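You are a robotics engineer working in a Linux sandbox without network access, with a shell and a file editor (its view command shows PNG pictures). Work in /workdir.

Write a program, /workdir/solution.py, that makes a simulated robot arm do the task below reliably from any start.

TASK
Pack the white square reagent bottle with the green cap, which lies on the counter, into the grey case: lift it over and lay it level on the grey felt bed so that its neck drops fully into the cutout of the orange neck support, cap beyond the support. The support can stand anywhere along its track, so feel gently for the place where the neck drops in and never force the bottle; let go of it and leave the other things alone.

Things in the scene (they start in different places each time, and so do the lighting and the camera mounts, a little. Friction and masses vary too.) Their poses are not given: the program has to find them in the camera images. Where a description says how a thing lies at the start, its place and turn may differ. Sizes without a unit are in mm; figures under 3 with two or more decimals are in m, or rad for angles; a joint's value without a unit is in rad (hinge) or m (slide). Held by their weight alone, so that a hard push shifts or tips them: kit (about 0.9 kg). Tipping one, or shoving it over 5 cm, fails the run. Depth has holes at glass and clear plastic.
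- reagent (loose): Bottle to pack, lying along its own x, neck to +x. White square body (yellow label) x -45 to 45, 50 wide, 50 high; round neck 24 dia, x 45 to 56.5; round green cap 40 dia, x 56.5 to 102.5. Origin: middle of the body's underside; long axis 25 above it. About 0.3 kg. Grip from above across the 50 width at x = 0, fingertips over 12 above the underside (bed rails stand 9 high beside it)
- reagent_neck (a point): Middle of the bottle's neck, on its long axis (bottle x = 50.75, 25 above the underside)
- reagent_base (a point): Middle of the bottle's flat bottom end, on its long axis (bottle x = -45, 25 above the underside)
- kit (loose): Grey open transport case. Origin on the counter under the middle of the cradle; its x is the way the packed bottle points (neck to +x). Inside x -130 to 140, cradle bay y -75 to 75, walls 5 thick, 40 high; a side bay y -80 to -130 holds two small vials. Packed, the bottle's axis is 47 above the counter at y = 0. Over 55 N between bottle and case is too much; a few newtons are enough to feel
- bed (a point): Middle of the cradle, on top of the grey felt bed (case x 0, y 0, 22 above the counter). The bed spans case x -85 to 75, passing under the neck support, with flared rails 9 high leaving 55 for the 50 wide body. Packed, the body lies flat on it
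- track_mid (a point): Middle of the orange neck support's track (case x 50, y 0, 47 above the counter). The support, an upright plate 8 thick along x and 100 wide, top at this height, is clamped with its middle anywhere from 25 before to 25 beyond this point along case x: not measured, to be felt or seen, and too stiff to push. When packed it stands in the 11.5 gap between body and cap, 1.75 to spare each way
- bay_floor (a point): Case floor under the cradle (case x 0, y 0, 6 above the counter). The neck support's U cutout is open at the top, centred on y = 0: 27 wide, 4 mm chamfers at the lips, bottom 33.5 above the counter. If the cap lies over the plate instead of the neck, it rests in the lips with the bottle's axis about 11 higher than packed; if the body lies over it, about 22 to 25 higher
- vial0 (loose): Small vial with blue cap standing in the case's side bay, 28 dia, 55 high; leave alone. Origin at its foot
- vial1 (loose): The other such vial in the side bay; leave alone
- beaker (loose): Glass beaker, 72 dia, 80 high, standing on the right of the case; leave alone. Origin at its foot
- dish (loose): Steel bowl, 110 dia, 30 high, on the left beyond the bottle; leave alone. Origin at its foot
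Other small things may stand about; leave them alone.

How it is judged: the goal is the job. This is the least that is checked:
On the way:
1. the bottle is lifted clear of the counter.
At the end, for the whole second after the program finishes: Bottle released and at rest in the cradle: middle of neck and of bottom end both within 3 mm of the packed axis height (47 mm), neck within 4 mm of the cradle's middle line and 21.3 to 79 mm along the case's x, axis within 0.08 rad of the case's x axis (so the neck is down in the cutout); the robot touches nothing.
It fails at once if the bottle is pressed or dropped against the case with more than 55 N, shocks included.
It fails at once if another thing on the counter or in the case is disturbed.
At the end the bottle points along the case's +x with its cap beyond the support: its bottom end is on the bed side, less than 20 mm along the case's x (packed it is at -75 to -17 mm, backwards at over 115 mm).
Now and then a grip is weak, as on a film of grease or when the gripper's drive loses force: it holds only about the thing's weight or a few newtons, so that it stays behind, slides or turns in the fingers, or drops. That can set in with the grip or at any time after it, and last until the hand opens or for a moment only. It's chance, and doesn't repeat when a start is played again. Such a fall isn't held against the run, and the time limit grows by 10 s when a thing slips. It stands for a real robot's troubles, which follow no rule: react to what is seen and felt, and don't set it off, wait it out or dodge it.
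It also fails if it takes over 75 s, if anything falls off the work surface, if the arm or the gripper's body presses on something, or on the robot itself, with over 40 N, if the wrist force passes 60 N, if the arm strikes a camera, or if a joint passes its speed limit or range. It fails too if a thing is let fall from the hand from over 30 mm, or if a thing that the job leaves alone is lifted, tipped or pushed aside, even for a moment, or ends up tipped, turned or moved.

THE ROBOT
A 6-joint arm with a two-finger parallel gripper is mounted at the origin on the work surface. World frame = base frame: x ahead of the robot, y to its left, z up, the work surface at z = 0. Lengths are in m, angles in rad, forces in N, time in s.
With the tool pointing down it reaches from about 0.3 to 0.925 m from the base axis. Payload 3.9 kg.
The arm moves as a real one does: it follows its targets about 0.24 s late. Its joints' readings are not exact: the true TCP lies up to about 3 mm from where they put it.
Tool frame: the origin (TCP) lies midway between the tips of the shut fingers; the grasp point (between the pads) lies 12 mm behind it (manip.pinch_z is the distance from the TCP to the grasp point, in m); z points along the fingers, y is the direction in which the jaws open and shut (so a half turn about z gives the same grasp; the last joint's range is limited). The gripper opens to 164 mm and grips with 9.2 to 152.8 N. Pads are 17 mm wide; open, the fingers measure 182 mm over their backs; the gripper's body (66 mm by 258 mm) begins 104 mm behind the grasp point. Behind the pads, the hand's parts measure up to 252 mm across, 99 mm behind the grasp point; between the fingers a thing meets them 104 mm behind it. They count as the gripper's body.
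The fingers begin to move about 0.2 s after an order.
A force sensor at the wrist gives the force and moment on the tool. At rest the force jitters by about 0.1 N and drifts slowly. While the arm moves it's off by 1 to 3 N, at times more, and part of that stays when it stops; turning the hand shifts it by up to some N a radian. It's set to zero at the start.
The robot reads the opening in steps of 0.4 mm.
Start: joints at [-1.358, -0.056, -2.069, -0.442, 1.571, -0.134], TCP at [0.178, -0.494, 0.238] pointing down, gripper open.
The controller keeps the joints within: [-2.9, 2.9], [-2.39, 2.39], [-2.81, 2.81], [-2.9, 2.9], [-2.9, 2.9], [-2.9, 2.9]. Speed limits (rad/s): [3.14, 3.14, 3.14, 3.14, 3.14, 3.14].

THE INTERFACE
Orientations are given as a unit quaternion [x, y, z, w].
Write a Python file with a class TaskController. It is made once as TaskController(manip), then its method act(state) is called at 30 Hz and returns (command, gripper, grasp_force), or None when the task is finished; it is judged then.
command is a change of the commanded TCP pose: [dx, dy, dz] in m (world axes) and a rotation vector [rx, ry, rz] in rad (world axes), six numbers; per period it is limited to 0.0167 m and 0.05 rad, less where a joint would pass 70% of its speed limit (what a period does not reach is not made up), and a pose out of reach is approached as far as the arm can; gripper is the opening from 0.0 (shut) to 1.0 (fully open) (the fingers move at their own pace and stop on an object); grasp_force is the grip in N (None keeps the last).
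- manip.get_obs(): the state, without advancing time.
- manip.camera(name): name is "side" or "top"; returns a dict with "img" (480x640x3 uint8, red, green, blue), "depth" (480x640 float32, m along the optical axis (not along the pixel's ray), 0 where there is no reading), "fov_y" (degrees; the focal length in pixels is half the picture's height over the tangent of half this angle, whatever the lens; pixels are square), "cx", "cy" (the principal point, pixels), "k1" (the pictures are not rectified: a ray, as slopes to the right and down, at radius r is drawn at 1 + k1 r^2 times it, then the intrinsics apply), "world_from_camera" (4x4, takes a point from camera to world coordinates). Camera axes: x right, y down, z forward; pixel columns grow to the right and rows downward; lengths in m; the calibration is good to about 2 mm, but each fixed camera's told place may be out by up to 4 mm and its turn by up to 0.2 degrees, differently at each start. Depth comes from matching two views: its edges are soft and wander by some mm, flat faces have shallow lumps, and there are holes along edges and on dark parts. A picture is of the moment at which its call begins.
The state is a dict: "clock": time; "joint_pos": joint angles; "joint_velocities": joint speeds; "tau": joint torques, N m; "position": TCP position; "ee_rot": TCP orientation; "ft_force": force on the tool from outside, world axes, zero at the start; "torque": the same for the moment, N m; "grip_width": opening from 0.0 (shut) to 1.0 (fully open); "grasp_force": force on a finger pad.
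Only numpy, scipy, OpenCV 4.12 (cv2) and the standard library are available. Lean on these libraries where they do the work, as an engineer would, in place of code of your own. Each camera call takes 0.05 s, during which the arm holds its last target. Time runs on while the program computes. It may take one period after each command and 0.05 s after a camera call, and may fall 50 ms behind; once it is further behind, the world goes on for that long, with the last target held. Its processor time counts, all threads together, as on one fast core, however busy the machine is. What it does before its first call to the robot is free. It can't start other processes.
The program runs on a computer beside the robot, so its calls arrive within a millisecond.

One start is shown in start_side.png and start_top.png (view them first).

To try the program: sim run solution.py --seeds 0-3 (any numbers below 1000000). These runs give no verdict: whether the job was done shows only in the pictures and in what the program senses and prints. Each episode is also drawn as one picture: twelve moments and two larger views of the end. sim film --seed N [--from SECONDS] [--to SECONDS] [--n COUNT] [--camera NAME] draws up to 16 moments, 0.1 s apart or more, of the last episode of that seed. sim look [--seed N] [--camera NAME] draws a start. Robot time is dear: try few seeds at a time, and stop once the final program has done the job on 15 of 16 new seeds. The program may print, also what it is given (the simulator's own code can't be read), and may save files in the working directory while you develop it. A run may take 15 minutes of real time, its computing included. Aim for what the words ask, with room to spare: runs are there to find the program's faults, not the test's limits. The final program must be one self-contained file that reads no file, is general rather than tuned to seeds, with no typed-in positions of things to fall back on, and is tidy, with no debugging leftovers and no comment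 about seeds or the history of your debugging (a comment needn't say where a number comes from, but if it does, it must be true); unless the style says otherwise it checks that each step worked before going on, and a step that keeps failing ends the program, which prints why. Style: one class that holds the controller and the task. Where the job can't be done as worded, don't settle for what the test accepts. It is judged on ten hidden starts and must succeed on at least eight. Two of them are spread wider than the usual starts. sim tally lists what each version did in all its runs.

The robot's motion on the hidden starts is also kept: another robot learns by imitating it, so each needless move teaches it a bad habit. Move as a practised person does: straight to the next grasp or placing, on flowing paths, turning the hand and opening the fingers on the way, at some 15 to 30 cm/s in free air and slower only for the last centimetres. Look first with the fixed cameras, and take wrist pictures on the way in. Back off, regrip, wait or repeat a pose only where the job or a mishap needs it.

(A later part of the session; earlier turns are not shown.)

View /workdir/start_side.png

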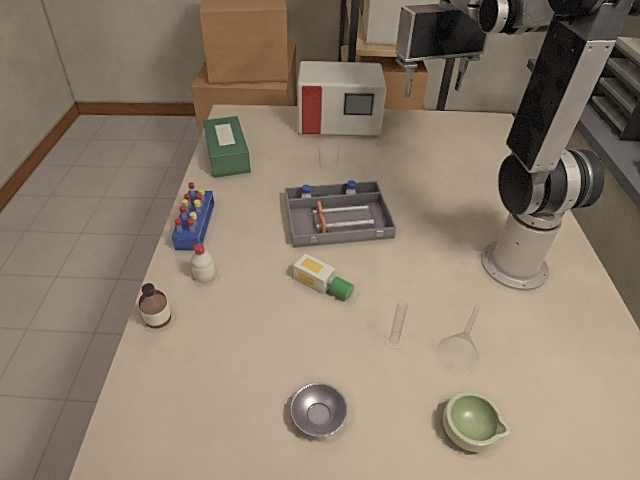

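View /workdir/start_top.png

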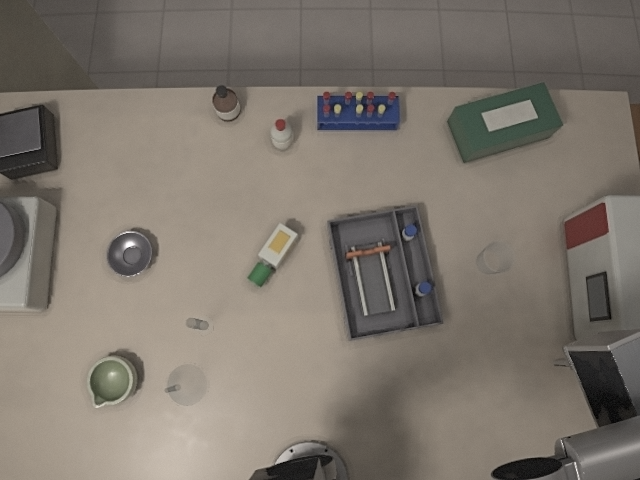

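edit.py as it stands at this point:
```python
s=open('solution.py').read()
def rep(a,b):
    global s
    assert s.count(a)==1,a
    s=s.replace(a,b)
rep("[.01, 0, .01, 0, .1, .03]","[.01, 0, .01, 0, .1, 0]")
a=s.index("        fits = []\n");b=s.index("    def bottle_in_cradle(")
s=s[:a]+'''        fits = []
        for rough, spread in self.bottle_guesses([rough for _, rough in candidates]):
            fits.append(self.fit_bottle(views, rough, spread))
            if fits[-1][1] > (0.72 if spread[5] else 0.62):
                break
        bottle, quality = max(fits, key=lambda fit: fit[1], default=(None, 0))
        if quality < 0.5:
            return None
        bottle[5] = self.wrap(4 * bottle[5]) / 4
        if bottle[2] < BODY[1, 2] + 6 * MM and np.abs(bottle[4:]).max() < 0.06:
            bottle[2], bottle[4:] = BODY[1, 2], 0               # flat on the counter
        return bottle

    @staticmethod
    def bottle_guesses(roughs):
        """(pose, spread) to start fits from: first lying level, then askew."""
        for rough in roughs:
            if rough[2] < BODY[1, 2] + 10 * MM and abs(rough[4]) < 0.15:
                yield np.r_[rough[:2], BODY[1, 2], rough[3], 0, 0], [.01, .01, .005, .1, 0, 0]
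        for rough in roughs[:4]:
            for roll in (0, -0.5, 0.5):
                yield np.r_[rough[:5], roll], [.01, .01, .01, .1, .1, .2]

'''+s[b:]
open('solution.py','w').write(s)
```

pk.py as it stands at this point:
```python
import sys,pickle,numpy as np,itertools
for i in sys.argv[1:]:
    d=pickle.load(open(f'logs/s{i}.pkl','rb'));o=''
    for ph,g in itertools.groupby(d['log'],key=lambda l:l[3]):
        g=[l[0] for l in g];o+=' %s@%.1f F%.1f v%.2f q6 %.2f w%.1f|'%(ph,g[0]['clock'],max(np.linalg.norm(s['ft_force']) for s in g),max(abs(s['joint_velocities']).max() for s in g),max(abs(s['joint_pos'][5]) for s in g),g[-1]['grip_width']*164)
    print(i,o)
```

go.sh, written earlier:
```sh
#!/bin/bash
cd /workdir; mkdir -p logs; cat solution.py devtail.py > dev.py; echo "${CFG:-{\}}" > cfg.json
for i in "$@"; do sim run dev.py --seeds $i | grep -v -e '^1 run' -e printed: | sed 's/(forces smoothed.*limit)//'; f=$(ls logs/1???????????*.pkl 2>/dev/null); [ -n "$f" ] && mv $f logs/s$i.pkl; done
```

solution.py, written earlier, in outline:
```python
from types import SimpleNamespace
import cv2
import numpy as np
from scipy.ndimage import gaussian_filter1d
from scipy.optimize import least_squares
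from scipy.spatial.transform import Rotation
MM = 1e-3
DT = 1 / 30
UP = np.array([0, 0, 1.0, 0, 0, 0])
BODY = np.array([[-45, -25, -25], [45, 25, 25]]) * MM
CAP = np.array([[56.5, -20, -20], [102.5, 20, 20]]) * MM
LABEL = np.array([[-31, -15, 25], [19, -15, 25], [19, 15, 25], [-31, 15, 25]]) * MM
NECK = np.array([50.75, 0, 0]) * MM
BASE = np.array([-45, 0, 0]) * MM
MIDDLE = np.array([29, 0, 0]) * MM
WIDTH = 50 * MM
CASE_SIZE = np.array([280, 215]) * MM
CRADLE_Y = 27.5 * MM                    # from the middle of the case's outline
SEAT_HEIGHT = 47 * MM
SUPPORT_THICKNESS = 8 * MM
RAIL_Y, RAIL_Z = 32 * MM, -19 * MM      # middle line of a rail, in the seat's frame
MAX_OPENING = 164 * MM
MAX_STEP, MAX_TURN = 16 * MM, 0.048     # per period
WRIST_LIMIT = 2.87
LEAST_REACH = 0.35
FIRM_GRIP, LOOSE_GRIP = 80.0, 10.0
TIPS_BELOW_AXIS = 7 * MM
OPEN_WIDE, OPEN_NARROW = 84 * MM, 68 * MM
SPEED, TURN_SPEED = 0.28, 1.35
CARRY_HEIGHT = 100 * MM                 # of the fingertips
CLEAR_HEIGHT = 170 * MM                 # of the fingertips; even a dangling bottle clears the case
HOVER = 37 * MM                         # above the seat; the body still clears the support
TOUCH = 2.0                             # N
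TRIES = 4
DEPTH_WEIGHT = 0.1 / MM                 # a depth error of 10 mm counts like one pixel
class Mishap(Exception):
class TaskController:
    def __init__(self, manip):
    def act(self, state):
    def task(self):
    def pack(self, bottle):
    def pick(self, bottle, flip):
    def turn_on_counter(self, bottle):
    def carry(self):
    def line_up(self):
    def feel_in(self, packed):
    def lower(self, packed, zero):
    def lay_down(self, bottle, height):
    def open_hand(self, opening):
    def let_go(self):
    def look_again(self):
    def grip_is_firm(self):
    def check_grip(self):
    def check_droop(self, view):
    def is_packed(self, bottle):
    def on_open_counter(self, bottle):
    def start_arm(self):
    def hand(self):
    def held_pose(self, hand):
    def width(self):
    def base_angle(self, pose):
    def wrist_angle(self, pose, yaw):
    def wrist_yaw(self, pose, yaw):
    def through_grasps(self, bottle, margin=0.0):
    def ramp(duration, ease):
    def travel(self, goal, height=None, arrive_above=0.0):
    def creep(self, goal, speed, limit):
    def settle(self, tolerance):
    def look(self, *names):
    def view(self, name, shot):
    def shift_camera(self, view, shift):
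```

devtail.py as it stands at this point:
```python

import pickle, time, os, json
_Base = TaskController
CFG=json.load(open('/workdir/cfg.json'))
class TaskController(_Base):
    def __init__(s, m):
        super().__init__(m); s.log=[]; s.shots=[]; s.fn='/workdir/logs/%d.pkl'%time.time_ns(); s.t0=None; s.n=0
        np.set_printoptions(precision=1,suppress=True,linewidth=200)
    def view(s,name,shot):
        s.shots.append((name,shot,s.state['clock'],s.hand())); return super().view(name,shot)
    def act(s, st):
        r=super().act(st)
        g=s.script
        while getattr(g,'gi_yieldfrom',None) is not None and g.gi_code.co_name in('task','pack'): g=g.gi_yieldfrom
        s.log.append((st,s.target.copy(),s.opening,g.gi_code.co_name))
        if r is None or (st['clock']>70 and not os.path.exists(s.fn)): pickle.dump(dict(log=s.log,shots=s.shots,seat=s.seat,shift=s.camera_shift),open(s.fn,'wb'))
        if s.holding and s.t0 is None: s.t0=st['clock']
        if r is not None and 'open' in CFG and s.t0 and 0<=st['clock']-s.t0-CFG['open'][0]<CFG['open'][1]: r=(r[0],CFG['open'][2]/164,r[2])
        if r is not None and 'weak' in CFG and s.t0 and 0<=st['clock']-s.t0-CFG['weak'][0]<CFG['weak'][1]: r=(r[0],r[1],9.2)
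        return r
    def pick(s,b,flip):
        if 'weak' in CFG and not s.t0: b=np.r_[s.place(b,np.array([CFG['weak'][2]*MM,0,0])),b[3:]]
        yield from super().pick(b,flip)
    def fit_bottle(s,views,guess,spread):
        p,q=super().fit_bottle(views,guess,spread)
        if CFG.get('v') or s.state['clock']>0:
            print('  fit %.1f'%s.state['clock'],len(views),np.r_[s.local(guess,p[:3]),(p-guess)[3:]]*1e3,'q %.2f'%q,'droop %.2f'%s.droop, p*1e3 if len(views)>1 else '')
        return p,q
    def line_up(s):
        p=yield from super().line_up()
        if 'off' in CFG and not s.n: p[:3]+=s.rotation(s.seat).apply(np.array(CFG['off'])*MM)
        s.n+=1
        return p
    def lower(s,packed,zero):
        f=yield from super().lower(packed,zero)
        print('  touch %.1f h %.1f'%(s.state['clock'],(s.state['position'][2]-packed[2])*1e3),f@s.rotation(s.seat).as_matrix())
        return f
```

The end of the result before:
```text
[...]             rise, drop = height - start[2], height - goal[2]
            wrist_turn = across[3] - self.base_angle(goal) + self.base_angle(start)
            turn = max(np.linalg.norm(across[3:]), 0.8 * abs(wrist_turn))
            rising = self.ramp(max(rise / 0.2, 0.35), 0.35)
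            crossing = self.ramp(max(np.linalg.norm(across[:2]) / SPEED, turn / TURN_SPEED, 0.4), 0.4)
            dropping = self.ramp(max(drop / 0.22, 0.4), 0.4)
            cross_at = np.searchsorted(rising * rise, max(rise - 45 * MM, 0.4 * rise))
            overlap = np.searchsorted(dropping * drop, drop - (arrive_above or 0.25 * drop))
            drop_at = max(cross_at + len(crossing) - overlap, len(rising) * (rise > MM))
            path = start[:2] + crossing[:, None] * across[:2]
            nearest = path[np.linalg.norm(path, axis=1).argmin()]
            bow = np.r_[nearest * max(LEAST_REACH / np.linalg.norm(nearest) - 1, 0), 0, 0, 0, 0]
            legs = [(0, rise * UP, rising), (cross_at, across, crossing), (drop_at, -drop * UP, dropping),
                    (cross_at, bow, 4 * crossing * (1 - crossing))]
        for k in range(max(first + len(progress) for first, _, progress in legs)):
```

```bash
cd /workdir; cat > edit.py <<'E'
s=open('devtail.py').read()
s=s.replace("        yield from super().pick(b,flip)\n","""        if 'tilt' in CFG and not s.t0:
            g=np.r_[b[:3],s.wrist_yaw(b,b[3]+flip),-CFG['tilt']*np.cos(flip),0];g[:3]=s.place(g,-.007*UP[:3]);s.opening=OPEN_WIDE
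            yield from s.travel(g,s.target[2],.1); yield from s.settle(.003); s.opening=0
            for _ in range(25): yield s.target
            s.holding,s.flip,s.axis_height=True,flip,.007
            yield from s.travel(s.target+.15*UP); yield from s.travel(s.target*[1,1,1,1,0,0]); yield from s.settle(.003)
            try: s.check_droop(*s.look('side'))
            finally: print('droop',s.droop)
        yield from super().pick(b,flip)
""")
open('devtail.py','w').write(s)
E
python3 edit.py; CFG='{"tilt":0.9}' ./go.sh 27; python3 pk.py 27; sim film --seed 27 --from 8 --to 17 --n 12;  CFG='{"open":[1.3,0.6,60]}' ./go.sh 104; python3 pk.py 104
```

```text
seed 27: ran (25.31 s, 0.14 s of it while the program computed)
  peaks : {'wrist_N': 5.89, 'joint_speed': 0.3}
    droop 0.9052741614021806
    Try 1 at 8.2 s: the bottle has turned in the fingers.
      fit 15.5 2 [ 6.3 -4.6  1.8 65.3  0.   0. ] q 0.80 droop 0.91 [ 607.2  133.1   26.8 1723.7    0.     0. ]
      fit 20.1 1 [ -4.6   4.6   1.    0.  -12.8   0. ] q 0.82 droop -0.01 
      touch 22.9 h 1.0 [-1.2  2.9  3.9]
      fit 24.0 1 [  0.8   0.    0.6   0.  -22.7   0. ] q 0.74 droop -0.01 
    The bottle is packed.
seed 27 drawn, picture: /workdir/pics/film_121_27.png
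27  pick@0.0 F6.5 v0.95 q6 2.19 w49.7| let_go@8.2 F5.3 v0.57 q6 1.63 w83.9| pick@15.5 F2.9 v0.61 q6 1.63 w50.9| carry@17.5 F6.6 v0.83 q6 1.62 w49.7| feel_in@20.1 F5.8 v0.07 q6 0.45 w49.7| open_hand@22.9 F5.3 v0.01 q6 0.45 w51.3| travel@23.2 F2.5 v0.55 q6 0.45 w68.0| settle@23.9 F1.1 v0.37 q6 0.45 w68.0| task@24.0 F1.2 v0.30 q6 0.45 w68.0|
picture: /workdir/pics/part_1_27.png
seed 104: ran (23.67 s, 0.12 s of it while the program computed)
  peaks : {'wrist_N': 8.81, 'joint_speed': 0.41}
    Try 1 at 6.1 s: the bottle has turned in the fingers.
    While letting go: the bottle slipped out of the fingers.
      fit 7.1 2 [  3.5  -4.6   0.7  93.8 -59.   29.5] q 0.82 droop 0.49 [515.7 -60.4  55.4 672.2 -59.   29.5]
      fit 10.3 2 [ -2.4  -2.2  -0.3  33.3 -65.7  43.2] q 0.86 droop 0.49 [515.7 -59.9  55.6 671.7 -65.7  43.2]
      fit 17.3 1 [ -2.6   2.    0.1   0.  -36.8   0. ] q 0.79 droop 0.02 
      touch 19.6 h 7.7 [-2.7  2.7  6.2]
      touch 21.3 h 2.1 [-3.7  0.2  9.6]
      fit 22.3 1 [  1.4  -0.   -1.    0.  -47.1   0. ] q 0.75 droop -0.04 
    The bottle is packed.
seed 104 drawn, picture: /workdir/pics/film_122_104.png
104  pick@0.0 F3.5 v0.78 q6 0.58 w50.9| carry@4.5 F7.2 v0.61 q6 0.58 w57.3| let_go@6.1 F5.1 v0.56 q6 0.13 w21.1| look_again@7.1 F3.6 v0.63 q6 0.04 w68.0| pick@10.3 F7.3 v0.71 q6 0.98 w54.1| carry@15.4 F6.6 v1.28 q6 0.97 w49.7| feel_in@17.3 F7.7 v0.06 q6 0.04 w49.7| open_hand@21.3 F9.2 v0.03 q6 0.03 w51.3| travel@21.5 F1.8 v0.57 q6 0.03 w68.0| settle@22.3 F1.6 v0.38 q6 0.03 w68.0| task@22.3 F1.8 v0.32 q6 0.03 w68.0|
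```

View /workdir/pics/part_1_27.png

View /workdir/pics/film_122_104.png

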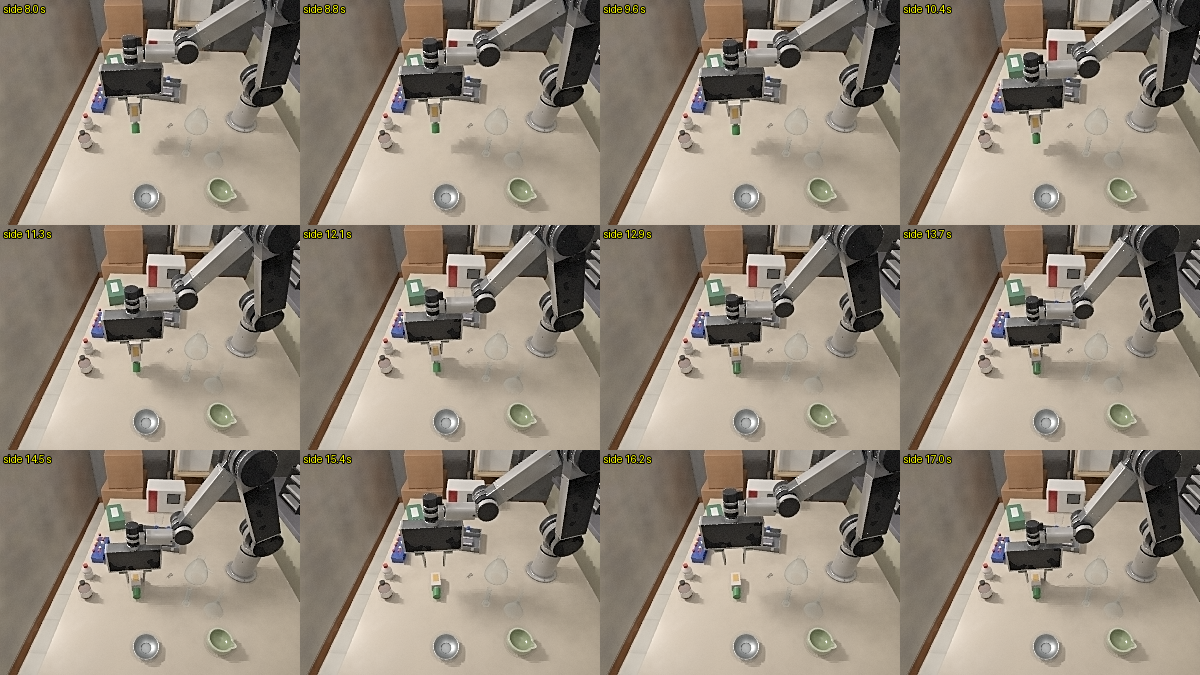

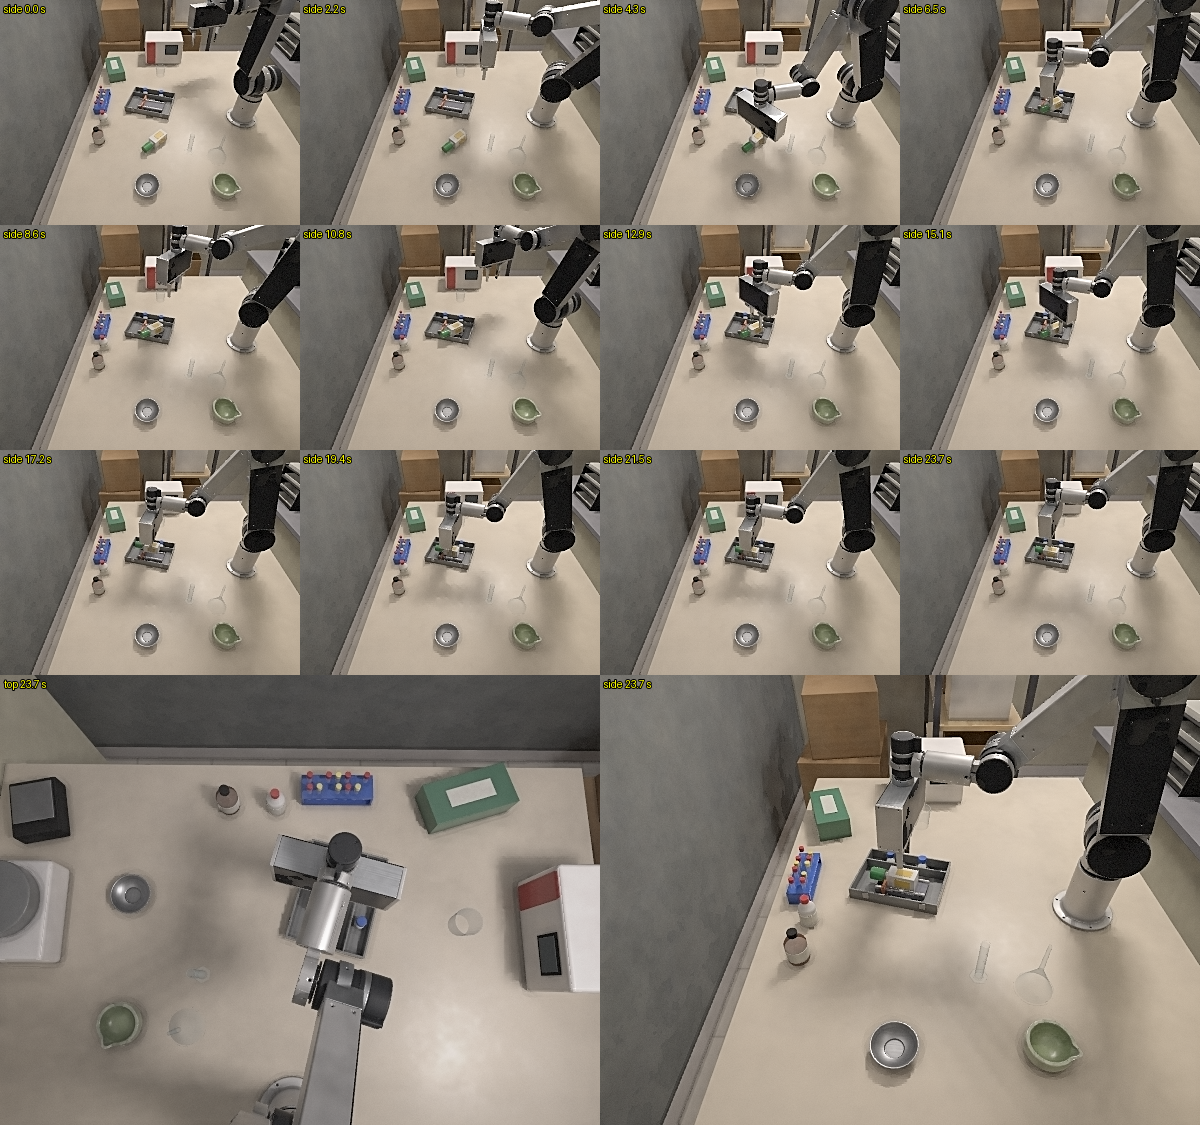

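```bash
cd /workdir; sim run solution.py --seeds 300-315 | grep -v -e printed: | sed 's/(forces smoothed.*limit)//' | tee final.txt | grep -v drawn
python3 - <<'E'
import re,cv2,numpy as np
fs=re.findall(r'picture: (\S+)',open('/workdir/final.txt').read())
ims=[cv2.resize(cv2.imread(f)[770:980,770:1070],None,fx=1.6,fy=1.6,interpolation=cv2.INTER_CUBIC) for f in fs]
cv2.imwrite('/workdir/pics/z.png',np.vstack([np.hstack(ims[k:k+4]) for k in range(0,len(ims)-3,4)]))
E
```

View /workdir/pics/z.png

```text
seed 300: ran (14.16 s, 0.14 s of it while the program computed)
  peaks : {'wrist_N': 5.82, 'joint_speed': 0.34}
    The bottle is packed.
seed 301: ran (12.57 s, 0.16 s of it while the program computed)
  peaks : {'wrist_N': 7.15, 'joint_speed': 0.26}
    The bottle is packed.
seed 302: ran (15.91 s, 0.16 s of it while the program computed)
  peaks : {'wrist_N': 4.49, 'joint_speed': 0.49}
    Try 1 at 5.3 s: the bottle slipped out of the fingers.
    The bottle is packed.
seed 303: ran (13.03 s, 0.17 s of it while the program computed)
  peaks : {'wrist_N': 7.41, 'joint_speed': 0.32}
    The bottle is packed.
seed 304: ran (12.88 s, 0.13 s of it while the program computed)
  peaks : {'wrist_N': 6.08, 'joint_speed': 0.39}
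    The bottle is packed.
seed 305: ran (19.47 s, 0.12 s of it while the program computed)
  peaks : {'wrist_N': 10.72, 'joint_speed': 0.43}
    The bottle is packed.
seed 306: ran (13.02 s, 0.13 s of it while the program computed)
  peaks : {'wrist_N': 5.8, 'joint_speed': 0.3}
    The bottle is packed.
seed 307: ran (12.62 s, 0.13 s of it while the program computed)
  peaks : {'wrist_N': 5.28, 'joint_speed': 0.22}
    The bottle is packed.
seed 308: ran (12.03 s, 0.12 s of it while the program computed)
  peaks : {'wrist_N': 6.32, 'joint_speed': 0.25}
    The bottle is packed.
seed 309: ran (13.08 s, 0.13 s of it while the program computed)
  peaks : {'wrist_N': 5.57, 'joint_speed': 0.25}
    The bottle is packed.
seed 310: ran (12.51 s, 0.09 s of it while the program computed)
  peaks : {'wrist_N': 5.08, 'joint_speed': 0.54}
    The bottle is packed.
seed 311: ran (17.45 s, 0.17 s of it while the program computed)
  peaks : {'wrist_N': 5.61, 'joint_speed': 0.33}
    Try 1 at 5.5 s: the bottle slipped out of the fingers.
    The bottle is packed.
seed 312: ran (12.52 s, 0.14 s of it while the program computed)
  peaks : {'wrist_N': 6.52, 'joint_speed': 0.31}
    The bottle is packed.
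seed 313: ran (13.12 s, 0.14 s of it while the program computed)
  peaks : {'wrist_N': 5.91, 'joint_speed': 0.49}
    The bottle is packed.
seed 314: ran (11.9 s, 0.15 s of it while the program computed)
  peaks : {'wrist_N': 5.7, 'joint_speed': 0.35}
    The bottle is packed.
seed 315: ran (13.97 s, 0.09 s of it while the program computed)
  peaks : {'wrist_N': 5.98, 'joint_speed': 0.35}
    The bottle is packed.
16 run
```

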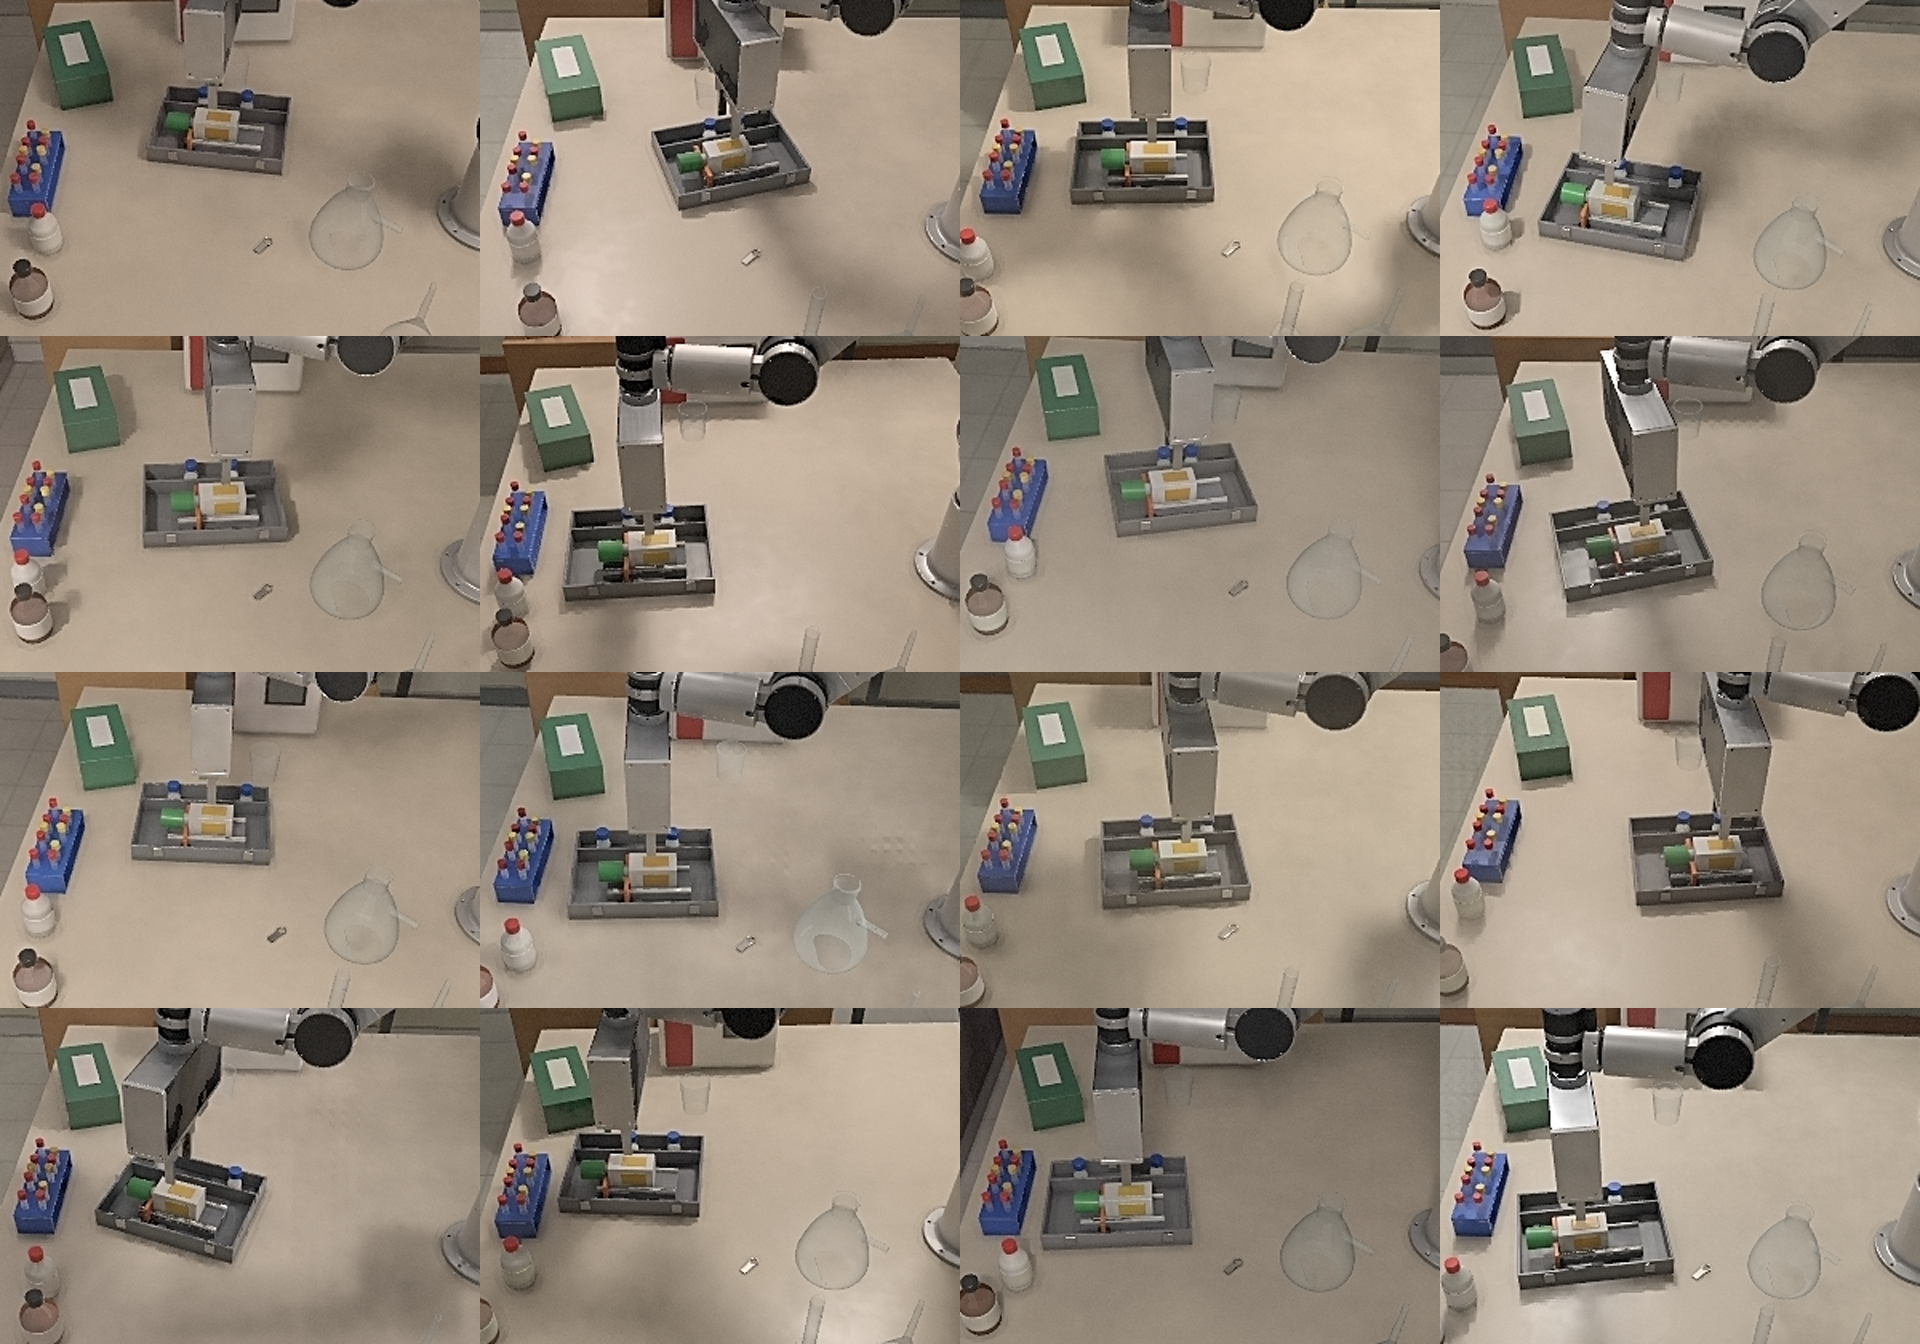

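```bash
cd /workdir; cat > t8.py <<'E'
from solution import *
import pickle
class M:
    def camera(s,n): return s.d[n]
o=[]
for i in (100,101,102,103,105,106,107,28,30):
    L=pickle.load(open(f'logs/s{i}.pkl','rb'));a=L['shots'][1][1]['img'];b=L['shots'][-1][1]['img']
    o.append(np.clip(cv2.absdiff(a,b).max(-1)*4.,0,255).astype('u1')[90:470,120:560])
cv2.imwrite('pics/z.png',np.vstack([np.hstack(o[k:k+3]) for k in(0,3,6)]))
E
python3 t8.py; for w in $(grep -oE '^[A-Z_, ]+ =' solution.py | tr -d ',=') $(grep -oP 'def \K\w+' solution.py); do [ $(grep -cw $w solution.py) -lt 2 ] && echo unused $w; done; grep -n -i -e seed -e print -e 'open(' -e dbg solution.py; awk 'length>120' solution.py; wc -l solution.py; sim tally | tail -5
```

View /workdir/pics/z.png

```text
unused __init__
unused act
100:                print("The bottle is packed.")
103:                print(f"Try {attempt + 1} at {self.state['clock']:.1f} s: {mishap}.")
105:        print(f"Gave up after {TRIES} tries.")
285:            print(f"While letting go: {mishap}.")
780 solution.py
version 7, dev.py: 9 runs, on seeds 23-30; peak wrist force 24 N, highest fall 54 mm, largest shift of a thing to be left alone 2 mm
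version 8, dev.py: 11 runs, on seeds 28,31-32,100-107; peak wrist force 9 N, highest fall 0 mm, largest shift of a thing to be left alone 1 mm
version 9, per.py: 60 runs, on seeds 200-259; peak wrist force 0 N, highest fall 0 mm, largest shift of a thing to be left alone 0 mm
version 10, dev.py: 2 runs, on seeds 27,104; peak wrist force 9 N, highest fall 25 mm, largest shift of a thing to be left alone 2 mm
version 11, solution.py as it stands: 16 runs, on seeds 300-315; peak wrist force 11 N, highest fall 0 mm, largest shift of a thing to be left alone 1 mm
```

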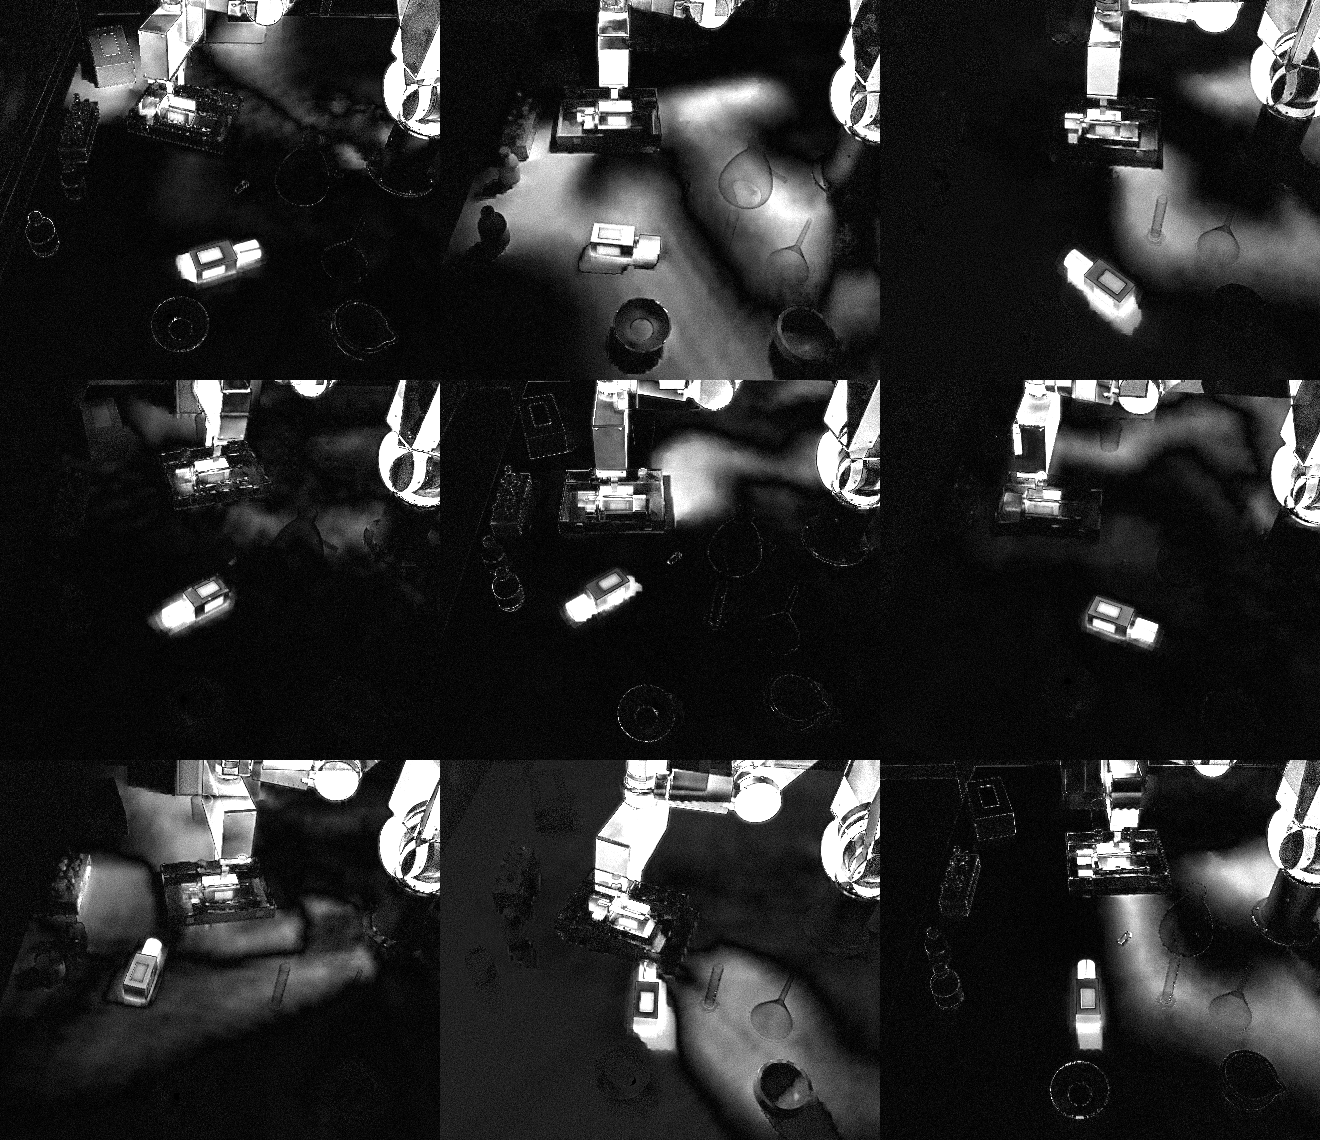

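```bash
cd /workdir; sim tally; rm -rf __pycache__ dev.py per.py edit.py t*.py v.py vis.py final.txt
```

```text
version 1, grab.py: 21 runs, on seeds 0-15,214,222,227; peak wrist force 0 N, highest fall 0 mm, largest shift of a thing to be left alone 0 mm
version 2, dev.py: 2 runs, on seeds 0-1; peak wrist force 7 N, highest fall 3 mm, largest shift of a thing to be left alone 3 mm
version 3, dev.py: 6 runs, on seeds 0-3,5,8; peak wrist force 15 N, highest fall 0 mm, largest shift of a thing to be left alone 0 mm
version 4, dev.py: 6 runs, on seeds 4,6-7,9,12,15; peak wrist force 14 N, highest fall 0 mm, largest shift of a thing to be left alone 3 mm
version 5, dev.py: 2 runs, on seeds 4,15; peak wrist force 12 N, highest fall 0 mm, largest shift of a thing to be left alone 0 mm
version 6, dev.py: 3 runs, on seeds 20-22; peak wrist force 8 N, highest fall 0 mm, largest shift of a thing to be left alone 1 mm
version 7, dev.py: 9 runs, on seeds 23-30; peak wrist force 24 N, highest fall 54 mm, largest shift of a thing to be left alone 2 mm
version 8, dev.py: 11 runs, on seeds 28,31-32,100-107; peak wrist force 9 N, highest fall 0 mm, largest shift of a thing to be left alone 1 mm
version 9, per.py: 60 runs, on seeds 200-259; peak wrist force 0 N, highest fall 0 mm, largest shift of a thing to be left alone 0 mm
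version 10, dev.py: 2 runs, on seeds 27,104; peak wrist force 9 N, highest fall 25 mm, largest shift of a thing to be left alone 2 mm
version 11, solution.py as it stands: 16 runs, on seeds 300-315; peak wrist force 11 N, highest fall 0 mm, largest shift of a thing to be left alone 1 mm
```

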